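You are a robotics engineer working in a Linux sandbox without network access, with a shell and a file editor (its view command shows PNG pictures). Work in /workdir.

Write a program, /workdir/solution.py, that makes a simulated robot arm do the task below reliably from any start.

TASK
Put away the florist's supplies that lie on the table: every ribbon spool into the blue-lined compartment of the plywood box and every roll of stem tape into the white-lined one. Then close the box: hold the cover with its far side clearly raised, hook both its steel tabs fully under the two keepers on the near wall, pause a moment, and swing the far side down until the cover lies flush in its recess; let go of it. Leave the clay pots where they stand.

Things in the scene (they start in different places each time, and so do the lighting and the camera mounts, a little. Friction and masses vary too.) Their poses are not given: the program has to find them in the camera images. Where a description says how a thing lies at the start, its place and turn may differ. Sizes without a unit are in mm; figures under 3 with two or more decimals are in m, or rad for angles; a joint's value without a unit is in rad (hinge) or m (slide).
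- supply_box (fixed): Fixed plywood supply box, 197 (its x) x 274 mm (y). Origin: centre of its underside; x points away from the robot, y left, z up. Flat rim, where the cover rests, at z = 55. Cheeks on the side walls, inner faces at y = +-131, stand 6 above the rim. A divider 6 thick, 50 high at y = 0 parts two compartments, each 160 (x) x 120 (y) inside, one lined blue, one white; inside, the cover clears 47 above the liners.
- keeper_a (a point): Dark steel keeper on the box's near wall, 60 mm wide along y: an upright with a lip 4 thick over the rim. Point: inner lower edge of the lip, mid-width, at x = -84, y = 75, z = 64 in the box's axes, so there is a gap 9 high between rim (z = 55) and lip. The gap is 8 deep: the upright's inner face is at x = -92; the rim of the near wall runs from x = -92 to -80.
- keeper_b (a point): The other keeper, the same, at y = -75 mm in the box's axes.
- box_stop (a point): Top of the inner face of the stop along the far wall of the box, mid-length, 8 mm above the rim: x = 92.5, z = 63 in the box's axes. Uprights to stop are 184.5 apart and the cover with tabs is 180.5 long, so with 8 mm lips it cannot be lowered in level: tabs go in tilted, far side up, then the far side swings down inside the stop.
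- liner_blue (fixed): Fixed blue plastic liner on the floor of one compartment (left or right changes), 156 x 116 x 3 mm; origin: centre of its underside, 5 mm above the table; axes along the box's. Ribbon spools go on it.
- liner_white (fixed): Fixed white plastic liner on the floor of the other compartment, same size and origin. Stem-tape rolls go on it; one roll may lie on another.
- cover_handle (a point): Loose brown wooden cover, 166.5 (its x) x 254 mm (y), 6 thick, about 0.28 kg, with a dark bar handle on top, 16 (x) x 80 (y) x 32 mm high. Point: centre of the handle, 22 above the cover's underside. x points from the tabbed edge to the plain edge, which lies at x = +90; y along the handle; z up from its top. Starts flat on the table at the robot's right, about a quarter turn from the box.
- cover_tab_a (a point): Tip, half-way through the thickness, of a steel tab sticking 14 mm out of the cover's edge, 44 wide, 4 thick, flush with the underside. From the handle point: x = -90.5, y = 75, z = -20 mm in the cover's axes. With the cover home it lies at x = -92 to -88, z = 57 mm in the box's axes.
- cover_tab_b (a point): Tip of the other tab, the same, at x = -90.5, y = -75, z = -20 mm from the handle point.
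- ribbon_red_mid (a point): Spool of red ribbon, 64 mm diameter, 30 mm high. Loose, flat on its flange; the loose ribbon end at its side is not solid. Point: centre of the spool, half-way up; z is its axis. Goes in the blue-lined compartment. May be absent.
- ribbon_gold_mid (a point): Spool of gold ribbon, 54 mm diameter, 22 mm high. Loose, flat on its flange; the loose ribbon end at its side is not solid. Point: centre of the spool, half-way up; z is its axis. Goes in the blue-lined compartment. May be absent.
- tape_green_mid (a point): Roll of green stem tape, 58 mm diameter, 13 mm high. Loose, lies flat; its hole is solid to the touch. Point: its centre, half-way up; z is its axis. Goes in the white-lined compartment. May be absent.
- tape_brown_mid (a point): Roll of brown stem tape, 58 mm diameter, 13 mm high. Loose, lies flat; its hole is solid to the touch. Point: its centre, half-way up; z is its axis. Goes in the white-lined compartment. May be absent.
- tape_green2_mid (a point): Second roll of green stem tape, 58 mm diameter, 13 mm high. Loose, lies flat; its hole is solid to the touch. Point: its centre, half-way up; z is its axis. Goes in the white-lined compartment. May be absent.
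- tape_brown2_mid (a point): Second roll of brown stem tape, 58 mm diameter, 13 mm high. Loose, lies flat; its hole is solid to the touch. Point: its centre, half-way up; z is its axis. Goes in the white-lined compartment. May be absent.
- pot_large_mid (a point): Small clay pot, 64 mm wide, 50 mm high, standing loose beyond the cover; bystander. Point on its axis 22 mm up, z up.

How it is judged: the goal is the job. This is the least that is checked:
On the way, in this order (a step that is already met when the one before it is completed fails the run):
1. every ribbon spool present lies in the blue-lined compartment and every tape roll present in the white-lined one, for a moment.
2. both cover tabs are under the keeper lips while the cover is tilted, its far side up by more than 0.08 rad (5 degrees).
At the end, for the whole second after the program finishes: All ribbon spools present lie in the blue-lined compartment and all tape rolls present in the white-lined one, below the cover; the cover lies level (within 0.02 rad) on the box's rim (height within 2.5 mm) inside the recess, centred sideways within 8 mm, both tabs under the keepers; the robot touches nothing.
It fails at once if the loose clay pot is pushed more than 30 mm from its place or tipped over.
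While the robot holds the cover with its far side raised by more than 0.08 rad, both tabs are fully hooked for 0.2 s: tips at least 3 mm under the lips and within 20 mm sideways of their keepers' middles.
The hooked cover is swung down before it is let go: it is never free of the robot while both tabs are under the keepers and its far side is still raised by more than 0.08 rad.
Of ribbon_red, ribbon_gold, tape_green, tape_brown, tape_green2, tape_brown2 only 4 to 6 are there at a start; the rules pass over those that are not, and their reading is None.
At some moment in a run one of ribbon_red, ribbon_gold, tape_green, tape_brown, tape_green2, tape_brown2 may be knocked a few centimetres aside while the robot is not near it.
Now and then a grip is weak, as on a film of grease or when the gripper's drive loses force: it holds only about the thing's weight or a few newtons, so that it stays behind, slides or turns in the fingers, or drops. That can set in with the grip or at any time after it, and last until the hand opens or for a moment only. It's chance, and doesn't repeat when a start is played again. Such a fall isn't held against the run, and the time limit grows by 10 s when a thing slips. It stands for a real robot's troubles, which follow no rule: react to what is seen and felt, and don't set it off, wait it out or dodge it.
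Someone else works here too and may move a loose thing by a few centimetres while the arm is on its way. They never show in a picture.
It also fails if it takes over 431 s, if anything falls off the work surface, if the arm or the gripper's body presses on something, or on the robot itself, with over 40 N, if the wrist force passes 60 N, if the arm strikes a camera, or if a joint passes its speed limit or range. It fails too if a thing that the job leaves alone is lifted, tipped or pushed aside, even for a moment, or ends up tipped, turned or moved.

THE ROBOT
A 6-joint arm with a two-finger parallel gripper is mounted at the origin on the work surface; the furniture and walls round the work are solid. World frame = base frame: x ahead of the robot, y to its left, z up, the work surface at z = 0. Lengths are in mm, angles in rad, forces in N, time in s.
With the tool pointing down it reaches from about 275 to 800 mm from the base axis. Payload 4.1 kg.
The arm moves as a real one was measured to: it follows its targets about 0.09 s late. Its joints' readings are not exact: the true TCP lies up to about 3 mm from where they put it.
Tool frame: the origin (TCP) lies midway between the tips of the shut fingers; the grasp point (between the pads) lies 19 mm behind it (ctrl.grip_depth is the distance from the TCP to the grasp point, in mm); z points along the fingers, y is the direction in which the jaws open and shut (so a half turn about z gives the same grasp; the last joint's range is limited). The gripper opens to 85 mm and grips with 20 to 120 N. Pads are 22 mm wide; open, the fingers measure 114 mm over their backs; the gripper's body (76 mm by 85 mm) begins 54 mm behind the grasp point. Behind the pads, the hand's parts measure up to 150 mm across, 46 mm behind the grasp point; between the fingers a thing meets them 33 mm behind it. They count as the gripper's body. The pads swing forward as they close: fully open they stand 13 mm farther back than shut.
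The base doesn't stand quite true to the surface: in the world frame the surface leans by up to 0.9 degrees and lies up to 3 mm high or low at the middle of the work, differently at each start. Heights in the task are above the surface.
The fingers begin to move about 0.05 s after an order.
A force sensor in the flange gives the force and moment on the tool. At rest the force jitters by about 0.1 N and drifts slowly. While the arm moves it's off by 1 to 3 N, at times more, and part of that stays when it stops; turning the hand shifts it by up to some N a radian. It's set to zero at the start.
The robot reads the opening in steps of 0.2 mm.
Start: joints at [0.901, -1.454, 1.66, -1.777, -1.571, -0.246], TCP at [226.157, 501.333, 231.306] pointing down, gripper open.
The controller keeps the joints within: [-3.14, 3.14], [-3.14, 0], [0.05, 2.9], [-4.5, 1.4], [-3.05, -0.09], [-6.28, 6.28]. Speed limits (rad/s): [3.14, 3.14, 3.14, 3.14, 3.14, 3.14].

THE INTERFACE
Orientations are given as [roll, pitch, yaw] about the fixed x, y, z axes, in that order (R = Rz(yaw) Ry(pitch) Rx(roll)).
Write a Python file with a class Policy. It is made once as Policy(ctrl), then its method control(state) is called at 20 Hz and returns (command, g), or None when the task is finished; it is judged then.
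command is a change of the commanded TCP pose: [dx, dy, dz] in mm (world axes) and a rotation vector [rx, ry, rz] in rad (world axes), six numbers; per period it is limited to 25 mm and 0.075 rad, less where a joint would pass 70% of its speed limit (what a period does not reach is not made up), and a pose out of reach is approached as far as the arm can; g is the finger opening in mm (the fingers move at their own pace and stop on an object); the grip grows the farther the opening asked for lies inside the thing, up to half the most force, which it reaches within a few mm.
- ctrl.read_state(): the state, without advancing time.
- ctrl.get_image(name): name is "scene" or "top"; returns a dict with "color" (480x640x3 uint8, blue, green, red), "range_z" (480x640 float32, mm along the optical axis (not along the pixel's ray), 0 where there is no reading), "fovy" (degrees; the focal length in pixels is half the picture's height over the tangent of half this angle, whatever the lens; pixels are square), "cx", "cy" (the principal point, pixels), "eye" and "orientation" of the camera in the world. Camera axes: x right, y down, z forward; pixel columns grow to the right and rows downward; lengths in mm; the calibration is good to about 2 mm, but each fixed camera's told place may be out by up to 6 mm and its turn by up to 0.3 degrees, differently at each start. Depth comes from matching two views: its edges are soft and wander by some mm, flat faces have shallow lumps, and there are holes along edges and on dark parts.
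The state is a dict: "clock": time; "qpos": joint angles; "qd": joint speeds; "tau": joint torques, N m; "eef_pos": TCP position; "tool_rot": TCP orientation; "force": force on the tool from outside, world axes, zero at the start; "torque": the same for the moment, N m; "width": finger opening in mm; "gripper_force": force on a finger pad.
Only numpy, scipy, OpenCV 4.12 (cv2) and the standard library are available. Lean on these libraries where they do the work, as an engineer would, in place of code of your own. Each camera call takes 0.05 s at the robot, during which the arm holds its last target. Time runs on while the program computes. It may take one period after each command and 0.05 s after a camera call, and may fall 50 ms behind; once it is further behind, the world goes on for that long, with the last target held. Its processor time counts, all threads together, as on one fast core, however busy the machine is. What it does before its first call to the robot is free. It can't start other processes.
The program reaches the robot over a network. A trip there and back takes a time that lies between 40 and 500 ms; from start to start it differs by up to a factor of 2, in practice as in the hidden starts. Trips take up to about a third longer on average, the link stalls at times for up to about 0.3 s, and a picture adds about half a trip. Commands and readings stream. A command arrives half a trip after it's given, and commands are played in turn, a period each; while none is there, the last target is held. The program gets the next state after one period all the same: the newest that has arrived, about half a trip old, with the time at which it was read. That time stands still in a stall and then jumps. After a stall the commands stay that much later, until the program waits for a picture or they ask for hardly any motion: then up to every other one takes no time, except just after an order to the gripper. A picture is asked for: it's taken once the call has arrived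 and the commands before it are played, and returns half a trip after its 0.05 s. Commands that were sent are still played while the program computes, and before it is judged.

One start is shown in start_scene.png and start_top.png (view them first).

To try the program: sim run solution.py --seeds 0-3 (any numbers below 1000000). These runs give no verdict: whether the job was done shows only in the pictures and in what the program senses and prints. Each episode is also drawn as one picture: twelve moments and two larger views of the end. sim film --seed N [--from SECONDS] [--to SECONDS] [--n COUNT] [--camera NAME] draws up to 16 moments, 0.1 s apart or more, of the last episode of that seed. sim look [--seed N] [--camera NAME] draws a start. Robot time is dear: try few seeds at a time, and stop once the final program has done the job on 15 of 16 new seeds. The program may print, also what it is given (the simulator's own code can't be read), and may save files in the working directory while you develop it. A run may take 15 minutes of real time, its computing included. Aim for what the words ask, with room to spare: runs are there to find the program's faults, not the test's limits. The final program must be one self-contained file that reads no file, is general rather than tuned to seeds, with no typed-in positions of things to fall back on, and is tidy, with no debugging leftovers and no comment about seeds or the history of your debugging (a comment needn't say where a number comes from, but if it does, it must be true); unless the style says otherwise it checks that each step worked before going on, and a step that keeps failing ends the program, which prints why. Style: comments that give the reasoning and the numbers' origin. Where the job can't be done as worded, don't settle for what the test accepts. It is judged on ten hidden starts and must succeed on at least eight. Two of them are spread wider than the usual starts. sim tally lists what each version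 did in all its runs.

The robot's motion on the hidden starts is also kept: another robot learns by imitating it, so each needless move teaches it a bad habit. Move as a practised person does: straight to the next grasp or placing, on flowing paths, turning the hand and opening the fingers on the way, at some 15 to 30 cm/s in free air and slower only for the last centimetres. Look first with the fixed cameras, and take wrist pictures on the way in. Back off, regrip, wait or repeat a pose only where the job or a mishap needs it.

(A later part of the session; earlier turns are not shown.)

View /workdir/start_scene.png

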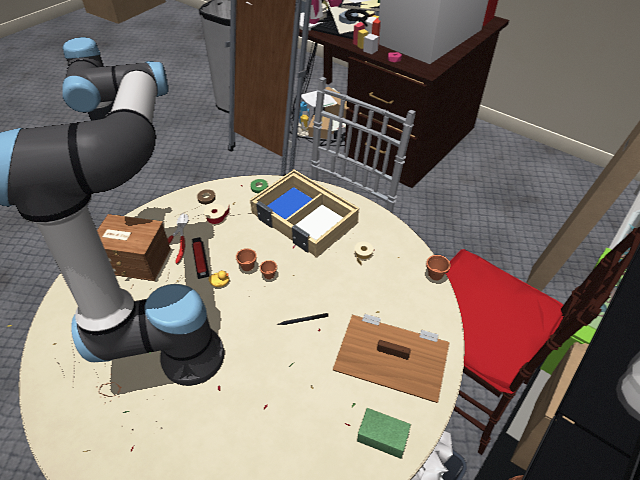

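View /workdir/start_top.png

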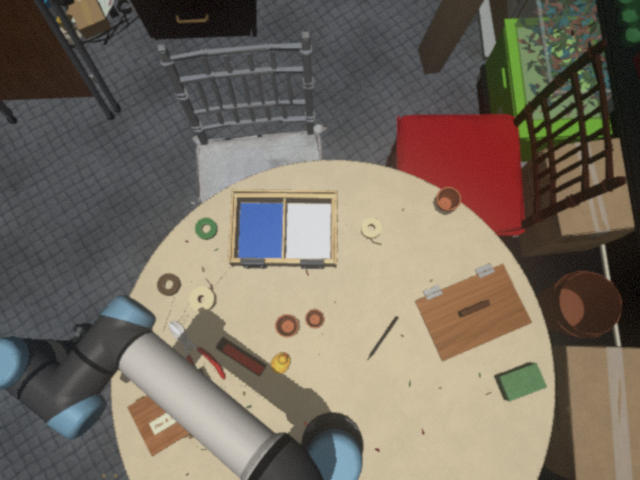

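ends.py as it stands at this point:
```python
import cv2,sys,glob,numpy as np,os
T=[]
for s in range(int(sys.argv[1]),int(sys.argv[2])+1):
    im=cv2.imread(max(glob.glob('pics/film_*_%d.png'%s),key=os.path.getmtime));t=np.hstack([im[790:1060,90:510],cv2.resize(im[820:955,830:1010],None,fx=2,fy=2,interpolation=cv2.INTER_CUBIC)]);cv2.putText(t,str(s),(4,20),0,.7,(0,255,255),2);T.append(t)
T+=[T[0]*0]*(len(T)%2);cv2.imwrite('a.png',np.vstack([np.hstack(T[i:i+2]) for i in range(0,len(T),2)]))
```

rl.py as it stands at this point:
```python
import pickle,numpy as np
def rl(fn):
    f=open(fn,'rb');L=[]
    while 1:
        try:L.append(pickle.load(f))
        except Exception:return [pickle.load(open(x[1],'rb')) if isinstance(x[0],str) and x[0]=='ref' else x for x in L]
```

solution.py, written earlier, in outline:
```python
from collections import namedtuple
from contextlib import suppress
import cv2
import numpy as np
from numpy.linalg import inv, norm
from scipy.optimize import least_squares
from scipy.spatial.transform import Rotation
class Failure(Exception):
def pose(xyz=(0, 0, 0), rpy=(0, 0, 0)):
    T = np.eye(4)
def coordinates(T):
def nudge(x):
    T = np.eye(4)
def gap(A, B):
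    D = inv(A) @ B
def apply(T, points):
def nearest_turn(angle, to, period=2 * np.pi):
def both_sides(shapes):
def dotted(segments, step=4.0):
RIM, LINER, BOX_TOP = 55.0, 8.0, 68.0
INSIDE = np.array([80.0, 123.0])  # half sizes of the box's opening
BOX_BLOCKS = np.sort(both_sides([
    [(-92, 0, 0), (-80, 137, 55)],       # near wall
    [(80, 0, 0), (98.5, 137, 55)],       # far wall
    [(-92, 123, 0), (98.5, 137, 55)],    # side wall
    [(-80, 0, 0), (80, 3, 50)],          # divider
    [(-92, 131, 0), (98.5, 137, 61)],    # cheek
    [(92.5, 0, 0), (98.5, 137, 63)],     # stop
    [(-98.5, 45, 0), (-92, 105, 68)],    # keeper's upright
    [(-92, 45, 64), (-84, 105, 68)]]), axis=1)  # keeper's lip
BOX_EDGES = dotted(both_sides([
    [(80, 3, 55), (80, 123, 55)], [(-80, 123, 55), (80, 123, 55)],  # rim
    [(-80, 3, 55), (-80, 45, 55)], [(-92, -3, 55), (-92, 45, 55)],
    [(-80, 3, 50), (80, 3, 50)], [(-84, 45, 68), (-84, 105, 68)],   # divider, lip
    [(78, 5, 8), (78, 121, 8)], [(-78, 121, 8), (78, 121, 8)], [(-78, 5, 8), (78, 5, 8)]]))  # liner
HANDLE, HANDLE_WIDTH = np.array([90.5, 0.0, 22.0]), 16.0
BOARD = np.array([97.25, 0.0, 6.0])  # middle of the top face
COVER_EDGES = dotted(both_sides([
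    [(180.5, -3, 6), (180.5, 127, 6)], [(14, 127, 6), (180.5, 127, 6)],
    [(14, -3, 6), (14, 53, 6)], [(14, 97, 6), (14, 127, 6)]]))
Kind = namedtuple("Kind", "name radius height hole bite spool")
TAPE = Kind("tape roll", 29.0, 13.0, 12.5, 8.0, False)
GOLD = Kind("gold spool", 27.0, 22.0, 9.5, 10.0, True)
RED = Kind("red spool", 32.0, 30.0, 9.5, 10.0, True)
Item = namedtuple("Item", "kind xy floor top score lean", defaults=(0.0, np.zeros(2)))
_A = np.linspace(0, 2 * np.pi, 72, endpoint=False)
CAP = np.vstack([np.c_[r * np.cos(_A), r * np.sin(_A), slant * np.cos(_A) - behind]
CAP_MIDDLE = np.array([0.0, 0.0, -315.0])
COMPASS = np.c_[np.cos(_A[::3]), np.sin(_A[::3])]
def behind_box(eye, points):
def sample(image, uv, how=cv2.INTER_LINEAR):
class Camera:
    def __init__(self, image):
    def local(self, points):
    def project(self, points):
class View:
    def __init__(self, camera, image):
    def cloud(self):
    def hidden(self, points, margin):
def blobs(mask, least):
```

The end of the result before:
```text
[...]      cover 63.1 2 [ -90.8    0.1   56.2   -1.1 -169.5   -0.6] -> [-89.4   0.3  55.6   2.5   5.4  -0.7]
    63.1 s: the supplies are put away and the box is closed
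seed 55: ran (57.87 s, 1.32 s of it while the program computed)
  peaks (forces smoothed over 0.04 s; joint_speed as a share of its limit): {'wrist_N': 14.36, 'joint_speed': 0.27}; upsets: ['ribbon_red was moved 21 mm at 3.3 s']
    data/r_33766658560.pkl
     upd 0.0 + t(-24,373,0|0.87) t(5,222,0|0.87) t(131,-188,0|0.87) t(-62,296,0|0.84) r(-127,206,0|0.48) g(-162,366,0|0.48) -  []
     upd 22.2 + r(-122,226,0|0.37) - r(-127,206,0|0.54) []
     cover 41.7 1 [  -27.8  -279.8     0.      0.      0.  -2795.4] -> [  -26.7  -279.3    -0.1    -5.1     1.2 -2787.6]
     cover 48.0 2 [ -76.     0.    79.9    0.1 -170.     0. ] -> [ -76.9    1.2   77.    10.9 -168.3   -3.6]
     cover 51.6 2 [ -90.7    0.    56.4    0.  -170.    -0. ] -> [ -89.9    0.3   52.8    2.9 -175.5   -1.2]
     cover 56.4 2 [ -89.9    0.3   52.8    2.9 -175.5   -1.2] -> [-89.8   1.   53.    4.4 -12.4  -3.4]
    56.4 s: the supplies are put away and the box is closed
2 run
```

```bash
cd /workdir; md5sum solution.py; sim run solution.py --seeds 100-103 | grep -v -e printed | cut -c1-220; python3 ends.py 100 103
```

```text
da0ef31f88198f0771a64857b2652339  solution.py
seed 100: ran (71.88 s, 1.48 s of it while the program computed)
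  peaks (forces smoothed over 0.04 s; joint_speed as a share of its limit): {'wrist_N': 38.2, 'joint_speed': 0.26}; upsets: ['tape_brown2 knocked at 16.9 s']
    5.7 s: the grip is weak (24 N); gripping again
    14.8 s: putting away: something is in the way at [ 125. -194.    7.]
    37.9 s: putting away: something is in the way at [ 136. -175.    7.]
    70.4 s: the supplies are put away and the box is closed
seed 101: ran (45.32 s, 1.0 s of it while the program computed)
  peaks (forces smoothed over 0.04 s; joint_speed as a share of its limit): {'wrist_N': 15.34, 'joint_speed': 0.42}; upsets: ['ribbon_gold knocked at 30.5 s']
    43.8 s: the supplies are put away and the box is closed
seed 102: ran (56.68 s, 1.23 s of it while the program computed)
  peaks (forces smoothed over 0.04 s; joint_speed as a share of its limit): {'wrist_N': 18.19, 'joint_speed': 0.43}; upsets: ['ribbon_red was moved 26 mm at 2.6 s', 'tape_brown knocked at 10.8 s']
    55.2 s: the supplies are put away and the box is closed
seed 103: ran (57.56 s, 1.52 s of it while the program computed)
  peaks (forces smoothed over 0.04 s; joint_speed as a share of its limit): {'wrist_N': 13.27, 'joint_speed': 0.42}; upsets: ['tape_green was moved 18 mm at 2.4 s', 'tape_green2 knocked at 23.4 s']
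    14.1 s: putting away: it slipped out of the fingers
    25.2 s: putting away: it slipped out of the fingers
    56.0 s: the supplies are put away and the box is closed
seed 100 drawn, picture: /workdir/pics/film_72_100.png
seed 101 drawn, picture: /workdir/pics/film_72_101.png
seed 102 drawn, picture: /workdir/pics/film_72_102.png
seed 103 drawn, picture: /workdir/pics/film_72_103.png
4 run
```

```bash
cd /workdir; sim film --seed 100 --from 11.5 --to 16 --n 12 | tail -1; sim run dev.py --seeds 100 | grep -v -e drawn -e printed | cut -c1-200
```

View /workdir/pics/film_72_100.png

```text
picture: /workdir/pics/part_2_100.png
seed 100: ran (59.88 s, 1.17 s of it while the program computed)
  peaks (forces smoothed over 0.04 s; joint_speed as a share of its limit): {'wrist_N': 16.43, 'joint_speed': 0.26}; upsets: ['tape_brown2 knocked at 16.2 s']
    data/r_274732182447.pkl
     upd 0.0 + t(-116,282,0|0.83) t(-227,354,0|0.77) t(121,-192,0|0.66) t(-235,439,0|0.57) r(-140,179,0|0.47) g(-15,231,0|0.46) -  []
     upd 18.7 + t(43,-55,8|0.79) - t(36,-64,8|0.87) []
     cover 42.7 1 [  -68.   -342.5     0.      0.      0.  -3054.3] -> [  -67.   -341.2    -0.8    -9.6    -7.7 -3046.8]
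     cover 49.6 2 [ -76.     0.    79.9    0.1 -169.9   -0. ] -> [ -75.8   -3.5   73.7   -3.4 -170.    -5.1]
     cover 53.5 2 [ -90.7    0.    56.4    0.  -170.     0. ] -> [ -91.3    0.1   57.9    1.3 -162.8    0.6]
     cover 58.3 2 [ -91.     0.1   57.1    0.7 -166.4    0.3] -> [-88.8   1.1  55.   -4.5   7.3  -2.8]
    58.3 s: the supplies are put away and the box is closed
1 run
```

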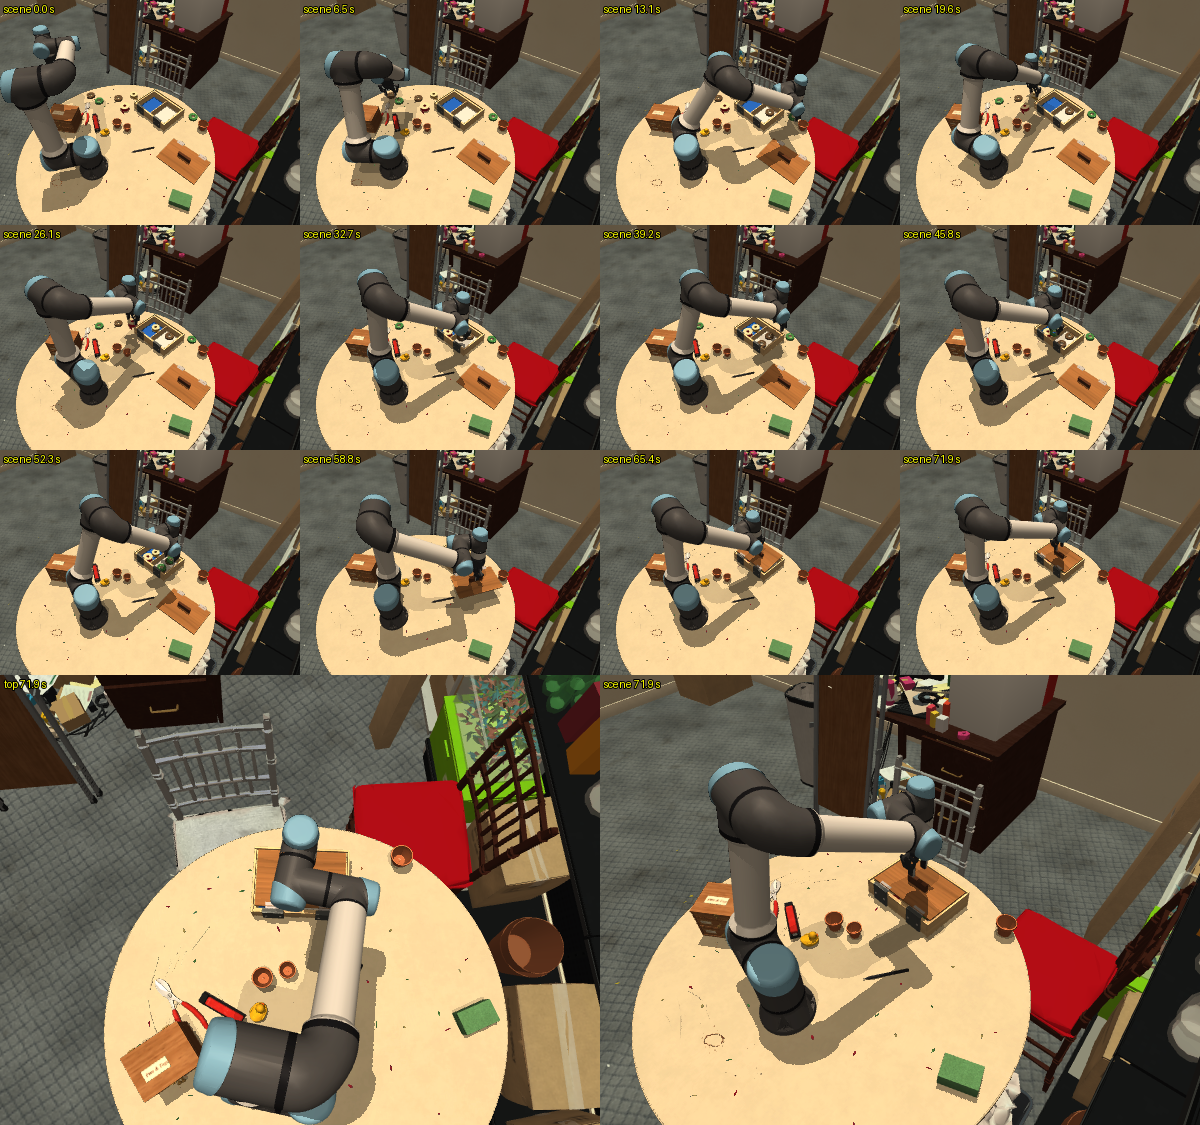

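View /workdir/pics/part_2_100.png

```bash
cd /workdir; cat lg.py pk.py; python3 lg.py data/r_274732182447.pkl 10.5 15 2; python3 pk.py data/r_274732182447.pkl
```

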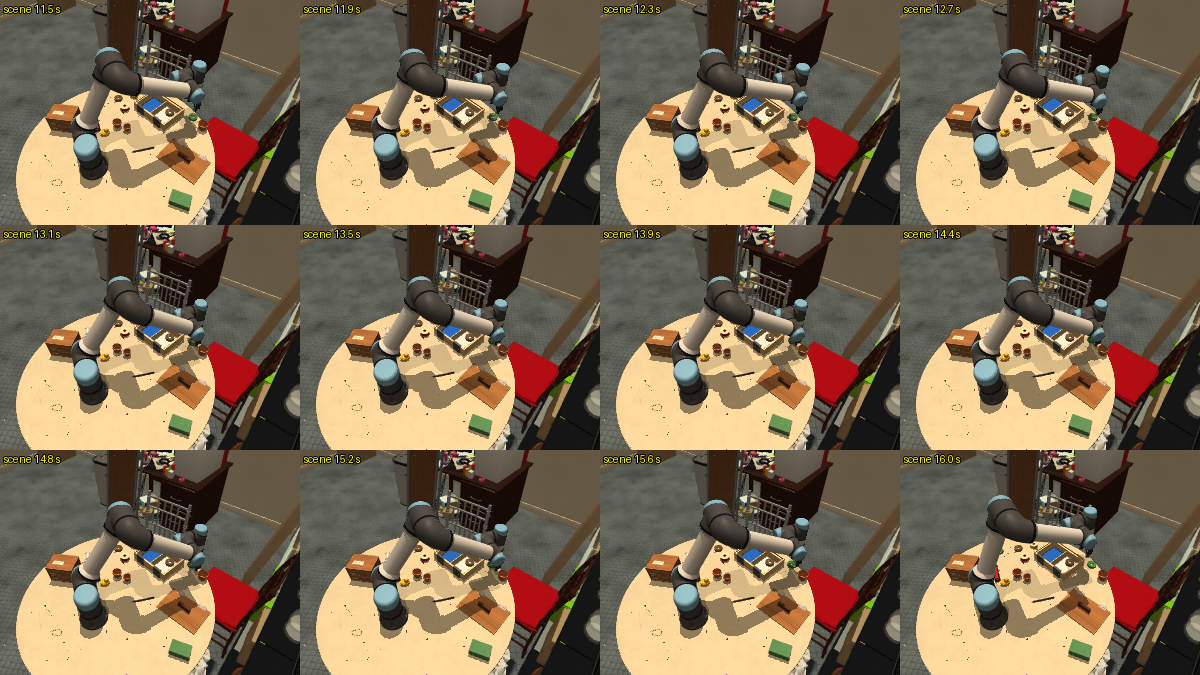

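```text
from rl import *
import sys
np.set_printoptions(precision=1,suppress=True,linewidth=200)
L=[x for x in rl(sys.argv[1]) if x[0]=='tick'];a,b=map(float,sys.argv[2:4]);n=int(sys.argv[4]) if len(sys.argv)>4 else 2
from solution import *
for x in [x for x in L if a<=x[1]['clock']<=b][::n]:
    s=x[1];print('%.2f'%s['clock'],'cmd',x[2][:3],'at',apply(inv(x[4]),s['eef_pos']),'F',s['force'],'g %.1f w %.1f gf %.0f'%(x[3],s['width'],s['gripper_force']))
from rl import *
import sys
from solution import *
for fn in sys.argv[1:]:
    L=[x for x in rl(fn) if x[0]=='tick'];F=np.array([x[1]['force'] for x in L]);n=norm(F,axis=1);s='';i=0
    while i<len(L):
        if n[i]>7:
            j=i
            while j<len(L) and n[j]>7:j+=1
            k=i+n[i:j].argmax();x=L[k];s+=' | %.1f %s at %s w%.0f'%(x[1]['clock'],F[k].round().astype(int),apply(inv(x[4]),x[1]['eef_pos']).round().astype(int),x[1]['width']);i=j
        i+=1
    print(fn,s)
10.52 cmd [ 121.8 -192.1   78. ] at [  92.2 -146.9   95.1] F [-2.2  1.7  0.2] g 80.0 w 80.1 gf 0
10.61 cmd [ 121.8 -192.1   78. ] at [ 102.9 -163.2   94.5] F [-2.6  2.9  1.3] g 80.0 w 80.1 gf 0
11.28 cmd [ 122.6 -191.4   76.6] at [ 122.2 -190.8   77.8] F [-3.1  3.1  1. ] g 80.0 w 80.1 gf 0
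11.34 cmd [ 123.  -192.    68.7] at [ 122.3 -190.8   77.8] F [-3.1  3.1  0.7] g 80.0 w 80.1 gf 0
11.47 cmd [ 123.1 -192.1   52.7] at [ 122.2 -190.8   77.8] F [-3.   3.1  0.9] g 80.0 w 80.1 gf 0
11.56 cmd [ 123.1 -192.1   31.9] at [ 122.2 -190.8   77.8] F [-3.1  3.1  0.9] g 80.0 w 80.1 gf 0
11.65 cmd [ 123.1 -192.1   16.4] at [ 122.4 -190.9   77.7] F [-3.4  3.5  0.5] g 80.0 w 80.1 gf 0
11.74 cmd [ 123.1 -192.1    6.6] at [ 122.8 -191.6   75.4] F [-2.7  2.7 -0.2] g 80.0 w 80.1 gf 0
11.85 cmd [ 123.1 -192.1    0.9] at [ 123.3 -192.1   67.5] F [-3.2  2.6  1.6] g 80.0 w 80.1 gf 0
11.97 cmd [ 123.1 -192.1    0.2] at [ 123.4 -192.2   48.2] F [-2.7  2.7  1.7] g 48.0 w 80.1 gf 0
12.06 cmd [ 123.1 -192.1    0.2] at [ 123.1 -192.1   30.1] F [-2.8  2.6 -0.1] g 48.0 w 80.1 gf 0
12.17 cmd [ 123.1 -192.1    0.2] at [ 122.9 -192.1   14.3] F [-2.8  2.6  1.2] g 48.0 w 80.1 gf 0
12.86 cmd [ 123.1 -192.1    1.7] at [ 123.5 -192.2    1. ] F [-3.9  3.7  8.5] g 48.0 w 53.2 gf 61
12.94 cmd [ 123.1 -192.1    9.7] at [ 123.5 -192.2    1. ] F [-3.7  3.6  8.6] g 48.0 w 53.2 gf 61
13.07 cmd [ 123.1 -192.1   25.7] at [ 123.5 -192.2    1. ] F [-4.   3.7  8.6] g 48.0 w 53.2 gf 61
13.15 cmd [ 122.4 -191.6   49.4] at [ 123.5 -192.2    1. ] F [-3.9  3.8  8.5] g 48.0 w 53.2 gf 61
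13.26 cmd [ 116.8 -187.1   73.3] at [ 123.4 -192.2    1.2] F [-2.4  2.5  1.3] g 48.0 w 53.0 gf 63
13.36 cmd [ 105.2 -177.7   88.7] at [ 122.9 -192.     2.6] F [-2.9  2.5 -1.4] g 48.0 w 53.0 gf 63
13.44 cmd [  88.1 -163.9   95. ] at [ 122.8 -192.     8.8] F [-2.8  3.2 -0.7] g 48.0 w 53.0 gf 63
13.56 cmd [  69.5 -148.9   95.2] at [ 122.8 -192.    27. ] F [-1.6  2.6 -1.2] g 48.0 w 53.0 gf 63
13.65 cmd [  50.9 -133.9   95.2] at [ 121.9 -191.3   48.3] F [-2.2  2.5  0.1] g 48.0 w 53.0 gf 63
13.72 cmd [  32.3 -118.9   95.2] at [ 119.1 -189.    64.6] F [-1.9  1.   1. ] g 48.0 w 53.0 gf 63
13.87 cmd [  13.7 -103.9   95.2] at [ 102.9 -175.9   89.4] F [-1.   0.8  1.2] g 48.0 w 53.0 gf 63
13.94 cmd [ -4.9 -88.9  94.6] at [  90.3 -165.6   94.2] F [-2.1  1.5  0.9] g 48.0 w 53.0 gf 63
14.06 cmd [-21.7 -75.4  87.5] at [  68.7 -148.2   95.3] F [-1.8  2.3  0.1] g 48.0 w 53.0 gf 63
14.09 cmd [-32.4 -66.7  72. ] at [  62.5 -143.2   95.3] F [-1.4  1.7  0.2] g 48.0 w 53.0 gf 63
14.22 cmd [-36.5 -63.4  53.5] at [  39.2 -124.4   95.3] F [-2.   1.5 -1.3] g 48.0 w 53.0 gf 63
14.35 cmd [-37.  -63.   40.8] at [  14.4 -104.4   95.2] F [-4.3  2.2 -0.3] g 48.0 w 53.0 gf 63
14.41 cmd [-37.  -63.   31.6] at [  5.2 -96.9  95.2] F [-1.6  1.1  0.3] g 48.0 w 53.0 gf 63
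14.56 cmd [-37.  -63.   22.8] at [-19.1 -77.2  88.2] F [-3.   1.2  1.4] g 48.0 w 53.0 gf 63
14.64 cmd [-37.  -63.   17.5] at [-29.  -69.2  76.8] F [-3.   2.1  0.2] g 48.0 w 53.0 gf 63
14.72 cmd [-37.  -63.   16.9] at [-34.6 -64.8  61.8] F [-3.   1.9  0.1] g 65.0 w 53.0 gf 63
14.86 cmd [-37.  -63.   16.9] at [-37.1 -63.   42.4] F [-3.6  1.4  0.3] g 65.0 w 53.0 gf 63
14.97 cmd [-37.  -63.   18.4] at [-37.1 -63.   31.8] F [-2.6  1.9  0.2] g 65.0 w 53.0 gf 63
data/r_274732182447.pkl  | 6.1 [-3 -1 11] at [-234  441    1] w54 | 13.1 [-4  4  9] at [ 123 -192    1] w53 | 18.7 [-6  1 15] at [-140  178   14] w61 | 24.3 [-3  1  8] at [-14 230   8] w51 | 29.7 [-4  1 11] at [-113  282    1] w54 | 36.7 [-4  0 13] at [-225  356    1] w54 | 45.3 [-2  5 -5] at [-162 -353   37] w15 | 56.7 [-4  2 12] at [ 1  4 72] w15
```

```bash
cd /workdir; python3 - <<'E'
import cv2,numpy as np
im=cv2.imread('pics/part_2_100.png');T=[]
for k in (0,2,3,4,6,8,10,11):
    r,c=divmod(k,4);T.append(cv2.resize(im[r*225+85:r*225+145,c*300+160:c*300+220],None,fx=5,fy=5,interpolation=cv2.INTER_CUBIC))
im=cv2.imread('pics/film_72_100.png')
for k in (0,3,5,6):
    r,c=divmod(k,4);T.append(cv2.resize(im[r*225+85:r*225+145,c*300+160:c*300+220],None,fx=5,fy=5,interpolation=cv2.INTER_CUBIC))
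cv2.imwrite('a.png',np.vstack([np.hstack(T[i:i+4]) for i in (0,4,8)]))
E
cat > t21.py <<'E'
from rl import *
import sys,solution as S
np.set_printoptions(precision=2,suppress=True,linewidth=200)
L=rl(sys.argv[1]);I=iter([x for x in L if x[0]=='img']);T=[x[1] for x in L if x[0]=='tick']
class C:
    def get_image(s,n): s.x=next(I);return s.x[2]
    def read_state(s): return s.x[3]
p=S.Policy(C());p.control(T[0]);t=p.job.table
it=[i for i in t.items if i.xy[1]<-100][0]
print(p.job.arm.calibration.world, S.apply(p.job.arm.calibration.world,(*it.xy,0)))
for xy in (it.xy,np.array([136,-175.])):
    j=it._replace(xy=xy);t.items=[i for i in t.items if i.xy[1]>-100]+[j];print(xy,t.plan_grasp(j))
    print(t.room(xy,5,80,np.linspace(-np.pi/2,np.pi/2,25),j))
c=t.clutter;c=c[S.norm(c[:,:2]-it.xy,axis=1)<130];print(c.min(0),c.max(0),len(c))
for x in [x for x in L if x[0]=='tick' and 11<x[1]['clock']<13][::5]:print(x[2],x[1]['qpos'],x[1]['torque'])
E
python3 t21.py data/r_274732182447.pkl
```

View /workdir/a.png

```text
[[  0.99   0.14   0.01 543.95]
 [ -0.14   0.99   0.   -33.55]
 [ -0.01  -0.     1.     4.49]
 [  0.     0.     0.     1.  ]] [ 638.16 -240.56    4.33]
[ 121.78 -192.09] (np.float64(13.536605699890135), np.float64(-0.5235987755982989), 80.0, 5.0)
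[ 33.38  33.79  33.44  32.33  30.48  25.07  18.37  15.77  13.54   7.28   0.71  -2.61  -6.12  -9.71 -11.77 -12.7  -12.61 -10.12  -6.62  -2.55   2.18   6.8   14.08  23.29  33.38]
[ 136. -175.] (np.float64(10.029463450822714), np.float64(-0.2617993877991496), 80.0, 5.0)
[ 16.29  18.71  20.62  21.98  22.79  23.02  22.66  20.25  17.31  13.88  10.03   4.46   0.79  -4.96  -9.5  -10.96 -11.75 -15.77 -19.11 -15.1  -11.39  -6.22   0.39   8.12  16.29]
[  -0.32 -319.71    6.  ] [143.68 -63.71  37.73] 255
[ 122.65 -191.42   76.64    0.     -0.     -0.52] [-0.55 -1.03  1.48 -2.02 -1.58  0.11] [ 0.06  0.01 -0.03]
[ 123.07 -192.11   42.26    0.      0.     -0.52] [-0.55 -1.03  1.48 -2.02 -1.58  0.11] [ 0.05  0.01 -0.03]
[ 123.07 -192.11    6.64    0.      0.     -0.52] [-0.56 -1.03  1.48 -2.02 -1.58  0.11] [ 0.02  0.01 -0.03]
[ 123.07 -192.11    0.2     0.      0.     -0.52] [-0.56 -0.99  1.52 -2.1  -1.58  0.11] [ 0.    0.01 -0.03]
[ 123.07 -192.11    1.71    0.      0.     -0.52] [-0.56 -0.94  1.55 -2.18 -1.58  0.1 ] [ 0.26  0.28 -0.01]
```

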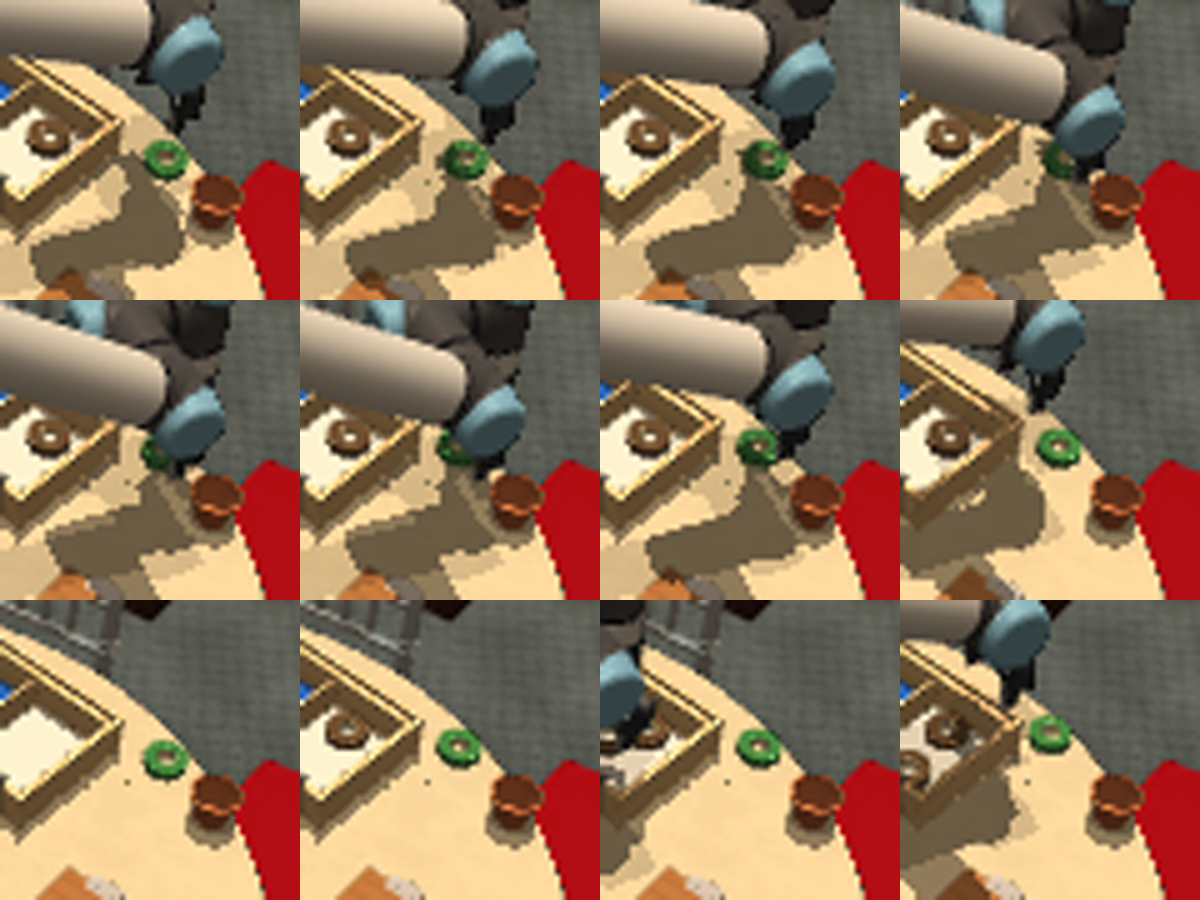

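```bash
cd /workdir; cat > t22.py <<'E'
from rl import *
import sys,solution as S
from numpy.linalg import inv
np.set_printoptions(precision=1,suppress=True,linewidth=200)
for fn in sys.argv[1:]:
    L=[x for x in rl(fn) if x[0]=='tick'];W=L[-1][4];print(fn)
    P=S.apply(W,[(123,-192,0),(-160,-350,13),(0,0,60),(-230,440,0),(-15,230,0)]);last=None
    for x in L:
        if last is None or abs(x[4]-last).max()>1e-6:
            last=x[4];print('%5.1f'%x[1]['clock'],x[2][:3].round(),(S.apply(inv(last),P)-S.apply(inv(W),P)).ravel())
E
python3 t22.py data/r_274732182447.pkl; python3 lg.py data/r_274732182447.pkl 43.5 46.5 3
```

```text
data/r_274732182447.pkl
  0.0 [-390.  485.  226.] [ 3.8  1.9 -3.7  3.9  1.8 -4.2  3.6  1.8 -3.6  3.5  1.7 -3.3  3.6  1.9 -3.3]
  2.9 [-235.  440.   78.] [ 3.2  1.8 -4.1  3.3  1.7 -4.5  3.1  1.7 -3.9  2.9  1.7 -3.5  3.   1.8 -3.6]
 10.7 [ 122. -191.   78.] [ 3.7  3.1 -4.2  3.8  2.9 -4.7  3.5  3.  -4.1  3.3  2.9 -3.7  3.4  3.  -3.8]
 16.6 [-141.  179.   95.] [ 3.6  3.1 -4.4  3.7  2.8 -4.8  3.4  2.9 -4.2  3.2  2.8 -3.8  3.3  3.  -3.9]
 22.0 [-14. 231.  87.] [ 3.5  3.1 -4.4  3.7  2.9 -4.8  3.4  2.9 -4.3  3.1  2.8 -3.9  3.2  3.  -4. ]
 27.5 [-114.  282.   78.] [ 3.6  3.2 -4.4  3.8  2.9 -4.8  3.4  3.  -4.2  3.2  2.9 -3.8  3.3  3.1 -3.9]
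 34.5 [-226.  355.   78.] [ 3.7  3.2 -4.4  3.8  2.9 -4.9  3.5  3.  -4.3  3.2  2.9 -3.9  3.4  3.  -4. ]
 42.1 [-158. -350.   78.] [ 3.8  3.5 -4.2  3.9  3.2 -4.4  3.6  3.3 -4.1  3.2  3.2 -4.   3.4  3.4 -4. ]
 43.8 [-162. -354.   18.] [ 0.1 -0.1  0.3  0.1 -0.1  0.3  0.1 -0.1  0.2  0.1 -0.1  0.1  0.1 -0.1  0.2]
 48.5 [ 11.   0. 108.] [ 0.1 -0.1  0.1  0.1 -0.   0.1  0.1 -0.   0.1  0.1 -0.   0.   0.1 -0.   0.1]
 52.3 [-4.  4. 91.] [ 0.  -0.   0.1  0.  -0.   0.1  0.  -0.   0.1  0.1 -0.   0.   0.  -0.   0. ]
 57.2 [  1.   4. 122.] [0. 0. 0. 0. 0. 0. 0. 0. 0. 0. 0. 0. 0. 0. 0.]
43.50 cmd [-158.1 -350.4   13. ] at [-157.9 -350.6   60.9] F [-1.3  4.8  1.1] g 50.0 w 50.0 gf 0
43.64 cmd [-158.1 -350.4   13. ] at [-158.2 -350.3   40.4] F [-0.7  4.1 -0.3] g 6.0 w 50.0 gf 0
43.77 cmd [-158.1 -350.4   13. ] at [-158.2 -350.3   28. ] F [-1.8  4.   0.5] g 6.0 w 50.0 gf 0
44.72 cmd [-161.8 -353.5   22.2] at [-161.8 -353.8   17.9] F [-1.5  4.2  4.6] g 6.0 w 14.6 gf 62
44.84 cmd [-161.  -352.8   43.2] at [-161.8 -353.9   18. ] F [-1.4  4.4  4.9] g 6.0 w 14.6 gf 62
45.01 cmd [-159.4 -351.1   80.3] at [-161.8 -353.8   18. ] F [-0.8  3.1  1.1] g 6.0 w 14.6 gf 61
45.11 cmd [-154.8 -342.8  110.4] at [-162.1 -353.4   18.5] F [-2.1  4.2 -3.5] g 6.0 w 14.6 gf 61
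45.31 cmd [-147. -327.  120.] at [-161.6 -352.7   36.6] F [-2.   5.3 -4.9] g 6.0 w 14.6 gf 61
45.45 cmd [-138.6 -309.3  120. ] at [-160.1 -351.7   68. ] F [-2.4  4.1 -2.9] g 6.0 w 14.6 gf 61
45.62 cmd [-130.2 -291.6  120. ] at [-155.3 -344.3  106.6] F [-1.7  3.4 -2.3] g 6.0 w 14.6 gf 61
45.75 cmd [-121.7 -274.   120. ] at [-149.4 -332.3  118.4] F [-1.2  3.8 -1.6] g 6.0 w 14.6 gf 61
45.92 cmd [-113.3 -256.4  120. ] at [-140.7 -313.6  119.8] F [-2.  4. -3.] g 6.0 w 14.6 gf 61
46.04 cmd [-104.8 -238.8  120. ] at [-133.7 -298.8  119.8] F [-3.2  2.7 -2.2] g 6.0 w 14.6 gf 61
46.22 cmd [ -96.3 -221.2  120. ] at [-123.9 -278.2  119.8] F [-3.2  1.8 -2.4] g 6.0 w 14.6 gf 61
46.35 cmd [ -87.7 -203.5  120. ] at [-116.4 -262.6  119.8] F [-2.3  2.4 -2.5] g 6.0 w 14.6 gf 61
```

```bash
cd /workdir; cat > t23.py <<'E'
from rl import *
import sys,solution as S,cv2
from numpy.linalg import inv,norm
np.set_printoptions(precision=1,suppress=True,linewidth=200)
for fn in sys.argv[1:]:
    L=rl(fn);I=[x for x in L if x[0]=='img'];print(fn)
    V=[S.View(S.Camera(x[2]),x[2]) for x in I[:2]];cal=S.Calibration(V);tick=None;T=[];n=0
    for x in L:
        if x[0]=='tick':tick=x
        if x[0]=='img' and tick:
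            cam=cal.cameras[('top','scene').index(x[1])];v=S.View(cam,x[2]);st=x[3]
            m=S.pose(st['eef_pos'],st['tool_rot']);link=m@S.pose(rpy=(0,0,-st['qpos'][5]))
            d=st['eef_pos']-S.apply(tick[4],tick[2][:3]);uv=cam.project(S.apply(inv(cal.world)@link,S.CAP_MIDDLE))
            ok=cal.sight_cap(v,link)
            if x[1]=='top':
                print('%5.1f'%st['clock'],tick[2][:3].round(),'dev %.2f'%norm(d),'qd %.4f'%abs(st['qd']).max(),uv,ok)
                im=cv2.copyMakeBorder(x[2]['color'],300,300,300,300,0);u,w=uv.astype(int)+300;T.append(cv2.resize(im[w-40:w+40,u-40:u+40],None,fx=2,fy=2))
cv2.imwrite('a.png',np.hstack(T[:7]))
E
python3 t23.py data/r_33766658560.pkl data/r_33759954200.pkl data/r_274732182447.pkl
```

View /workdir/a.png

```text
data/r_33766658560.pkl
  3.9 [-163.  364.   87.] dev 0.01 qd 0.0022 [135.4 267.5] False
  6.0 [-163.  364.    8.] dev 0.69 qd 0.0024 [149.9 274.5] False
 11.9 [  5. 222.   0.] dev 0.84 qd 0.0014 [222.  192.3] True
 17.9 [ 132. -188.    0.] dev 0.83 qd 0.0011 [412.9 127.3] True
 23.9 [-122.  226.   14.] dev 0.90 qd 0.0018 [219.5 250.8] True
 29.4 [-63. 297.   0.] dev 0.76 qd 0.0092 [186.1 225.8] False
 36.3 [-24. 373.   0.] dev 0.75 qd 0.0023 [149.7 209.5] False
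 43.3 [-113. -310.   13.] dev 0.31 qd 0.0012 [484.8 233.9] True
 47.5 [ 11.  -0. 108.] dev 0.42 qd 0.0021 [329.1 192.8] False
 51.1 [-3. -1. 86.] dev 0.21 qd 0.0012 [329.  203.7] False
 55.9 [  1.  -1. 121.] dev 0.01 qd 0.0012 [327.  167.2] False
data/r_33759954200.pkl
  4.6 [-111.  344.   78.] dev 0.03 qd 0.0019 [111.2 266.4] False
  6.9 [-110.  345.    0.] dev 0.73 qd 0.0018 [125.3 272.5] False
 13.8 [ 126. -292.    0.] dev 0.74 qd 0.0016 [419.7 146. ] True
 22.2 [-18. 211.   8.] dev 0.66 qd 0.0015 [189.4 224.2] True
 28.2 [ 66. 226.   0.] dev 0.27 qd 0.0068 [181.8 187.2] False
 29.2 [ 66. 226.   0.] dev 0.74 qd 0.0013 [181.8 187.1] False
 35.9 [-149.  203.   14.] dev 0.84 qd 0.0017 [192.9 284.9] False
 41.7 [-31. 310.   0.] dev 0.67 qd 0.0012 [142.3 233.3] False
 49.0 [-124. -408.   13.] dev 0.17 qd 0.0009 [489.  252.4] True
 53.4 [ 11.  -0. 108.] dev 0.48 qd 0.0020 [287.  215.8] False
 57.4 [-3. -2. 85.] dev 0.44 qd 0.0021 [288.6 226.7] False
 62.5 [  0.  -2. 116.] dev 0.03 qd 0.0015 [286.  193.1] False
data/r_274732182447.pkl
  3.5 [-235.  440.   78.] dev 0.01 qd 0.0023 [ 81.6 286.5] False
  5.8 [-234.  441.    0.] dev 0.90 qd 0.0020 [ 98.3 291.8] False
 12.8 [ 123. -192.    0.] dev 0.93 qd 0.0017 [413.  139.8] False
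 18.7 [-141.  178.   14.] dev 0.95 qd 0.0011 [231.4 250.3] False
 24.1 [-14. 230.   8.] dev 0.72 qd 0.0012 [212.3 191.1] False
 29.7 [-113.  282.    0.] dev 0.89 qd 0.0010 [183.5 236.8] False
 36.6 [-225.  355.    0.] dev 0.89 qd 0.0014 [141.7 289. ] False
 44.4 [-158. -350.   13.] dev 0.37 qd 0.0016 [492.7 269.7] True
 49.0 [ 11.  -0. 108.] dev 0.43 qd 0.0013 [320.  192.7] False
 52.9 [-4.  4. 91.] dev 0.34 qd 0.0013 [318.4 202.9] False
 57.8 [  1.   4. 122.] dev 0.01 qd 0.0012 [319.6 168.5] False
```

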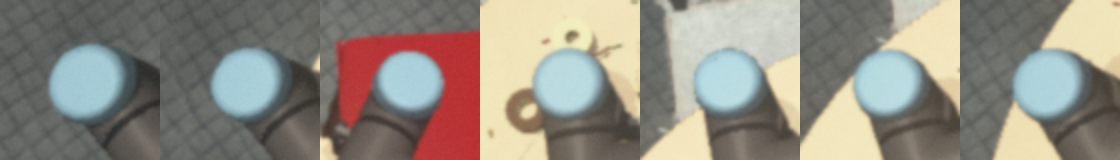

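```bash
cd /workdir; cat > t24.py <<'E'
from rl import *
import sys,solution as S,cv2
from solution import *
np.set_printoptions(precision=1,suppress=True,linewidth=250)
T=[]
for fn in sys.argv[1:]:
    L=rl(fn);I=[x for x in L if x[0]=='img'];print(fn)
    V=[S.View(S.Camera(x[2]),x[2]) for x in I[:2]];cal=S.Calibration(V);n=0
    for x in I[2:]:
        if x[1]!='top':continue
        camera=cal.cameras[0];view=S.View(camera,x[2]);st=x[3]
        link=S.pose(st['eef_pos'],st['tool_rot'])@S.pose(rpy=(0,0,-st['qpos'][5]))
        uv = camera.project(apply(inv(cal.world)@link, CAP))
        outline, shift = uv[(uv @ COMPASS.T).argmax(0)], np.zeros(2)
        for reach in (9, 4, 2.5, 2.5):
            s, change = profiles(view, outline + shift, COMPASS, reach)
            offset, ok = peaks(s, change[..., 2] - change[..., 0])
            step = robust_solve(COMPASS[ok] / EDGE_ERROR, offset[ok] / EDGE_ERROR)
            shift += step
        r=offset-COMPASS@step;print(shift,'%.2f'%(ok&(abs(r)<1)).mean(),' '.join('%4.1f'%a if o else '   .' for a,o in zip(r,ok)))
        if n in(0,2,3,4,8,10):
            c=(outline.mean(0)+shift).astype(int);im=cv2.resize(x[2]['color'][c[1]-28:c[1]+28,c[0]-28:c[0]+28],None,fx=5,fy=5,interpolation=cv2.INTER_CUBIC)
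            for p in outline+shift: cv2.circle(im,tuple(((p-c+28.5)*5).astype(int)),1,(0,255,255),-1)
            T.append(im)
        n+=1
cv2.imwrite('a.png',np.vstack([np.hstack(T[i:i+4]) for i in (0,4,8)]))
E
python3 t24.py data/r_33766658560.pkl data/r_274732182447.pkl
```

View /workdir/a.png

```text
data/r_33766658560.pkl
[0.9 3. ] 0.58    .    .    .    .    .    .    .    .    . -0.4  0.2 -0.2  0.2  0.1 -0.1 -0.2  0.2 -0.4  0.1  0.1  0.1 -0.3 -0.0    .
[0.9 2.9] 0.67    .    .    .    .    .    .    . -0.2 -0.4 -0.3  0.2  0.2 -0.0 -0.1 -0.2  0.0  0.1  0.2 -0.3 -0.1 -0.1 -0.3  0.1    .
[0.9 3.4] 0.79 -0.2  1.5    .    . -0.7 -0.6    .    .  1.0 -0.8 -0.5 -0.4 -0.0 -0.1 -0.1  0.1 -0.1  0.1 -0.3 -0.2 -0.1 -0.0 -0.3 -0.5
[0.2 3.1] 0.75  0.1  0.0 -0.0 -0.2  1.3    .    .    .  0.0    .    .  0.5 -0.2  0.0 -0.0  0.3  0.1 -0.1  0.1  0.1 -0.1  0.0  0.1  0.0
[0.9 3.4] 0.79  1.3    .    .    . -0.6 -0.3 -0.2    .  0.4 -0.7 -0.5 -0.0  0.0 -0.1 -0.1 -0.2 -0.1  0.1  0.0 -0.1 -0.1 -0.4 -0.6 -0.4
[0.7 3.2] 0.67  1.8    .    .    .    .    . -0.3    .  1.4 -0.8 -0.7  0.2  0.1  0.2  0.1 -0.1 -0.0  0.2 -0.2 -0.1 -0.0 -0.3 -0.1  0.1
[0.9 2.9] 0.46    .    .    .    .    .    .    .    .    .    . -0.1  0.4 -0.1 -0.0  0.1 -0.1 -0.1  0.0 -0.1  0.1  0.1    .    .    .
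[-0.1  3. ] 0.79 -0.0 -0.3 -0.3 -0.5 -0.2  0.0    .    .    . -0.0  0.3    .    . -0.1 -0.6 -0.5 -0.3 -0.3  0.3 -0.2  0.5  0.3 -0.4  0.2
[0.4 3.4] 0.71 -0.1 -0.4 -0.4  0.9    .    .    .    .    .    .    . -0.0 -0.2 -0.1  0.1  0.2 -0.1  0.0 -0.1 -0.1 -0.1 -0.0  0.2  0.2
[0.3 3.3] 0.71 -0.1 -0.4 -0.5  0.9    .    .    .    .    .    .    . -0.2 -0.2 -0.1  0.1  0.3 -0.1 -0.1 -0.1  0.0 -0.1  0.1  0.1 -0.0
[0.3 3.6] 0.71 -0.4 -0.5 -0.2    .    .    .    .    .    .    .  0.2 -0.9 -0.6 -0.5 -0.1 -0.1  0.0 -0.1  0.2 -0.1 -0.0  0.2 -0.1 -0.1
data/r_274732182447.pkl
[4.3 0.4] 0.42    .    .    .    .    .    .    .    .    . -0.0  0.2  0.1 -0.2  0.1 -0.3  0.1 -0.1 -0.0  0.2    .    .    .    .    .
[4.2 0.5] 0.46    .    .    .    .    .    .    .    . -1.0  0.1  0.1  0.0  0.0  0.0 -0.1  0.0 -0.0  0.0 -0.0    .    .    .    .    .
[3.1 0.9] 0.67  0.3 -0.1  0.0 -0.0  1.8    .    .    .    .    .    .  1.2 -0.0 -0.2 -0.0  0.4  0.2  0.1 -0.3  0.1  0.2 -0.1  0.1 -0.1
[3.9 1.3] 0.67  0.7    .    .    .    .    .    .    .    . -0.0 -0.3  0.0  0.1 -0.0  0.1 -0.1 -0.0  0.0  0.1 -0.1  0.3 -0.4 -0.3 -0.1
[3.8 1.3] 0.67 -0.1    .    .    .    .    .    .    .    . -0.4 -1.0 -0.6 -0.3  0.2 -0.2  0.1  0.0  0.1  0.0 -0.2 -0.1 -0.2 -0.4 -0.6
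[4.  1.1] 0.67    .    .    .    .    .    .    .    .  0.1 -0.6 -0.3 -0.1 -0.0 -0.0  0.1  0.2 -0.0  0.1 -0.1 -0.1 -0.0 -0.2 -0.4  0.1
[4.2 0.8] 0.67    .    .    .    .    .    .    . -0.1 -0.5 -0.1 -0.1  0.0  0.1  0.1  0.0  0.0  0.2 -0.1 -0.2 -0.2 -0.3 -0.2  0.9    .
[2.8 0.8] 0.79 -0.3 -0.3 -0.1 -0.1 -0.4 -0.3  0.3    .    .    .    . -0.1  0.1    .  0.2 -0.2 -0.3 -0.1 -0.2 -0.4  0.0  0.3  0.4  0.5
[3.4 1. ] 0.67 -0.1 -0.2 -0.0  1.9    .    .    .    .    .    .    .  0.5 -0.2 -0.1  0.3  0.1  0.0 -0.0 -0.1  0.1 -0.2  0.1  0.5  0.2
[3.4 0.9] 0.67 -0.0 -0.2  0.0  2.0    .    .    .    .    .    .    .  0.6 -0.1 -0.0  0.2  0.2 -0.0  0.0 -0.2 -0.0  0.0  0.2  0.3  0.0
[3.6 1. ] 0.67 -0.4 -0.4 -0.2    .    .    .    .    .    .    .    . -0.5 -0.3 -0.3 -0.1  0.1  0.0  0.0 -0.0 -0.1 -0.2  0.0  0.1 -0.0
```

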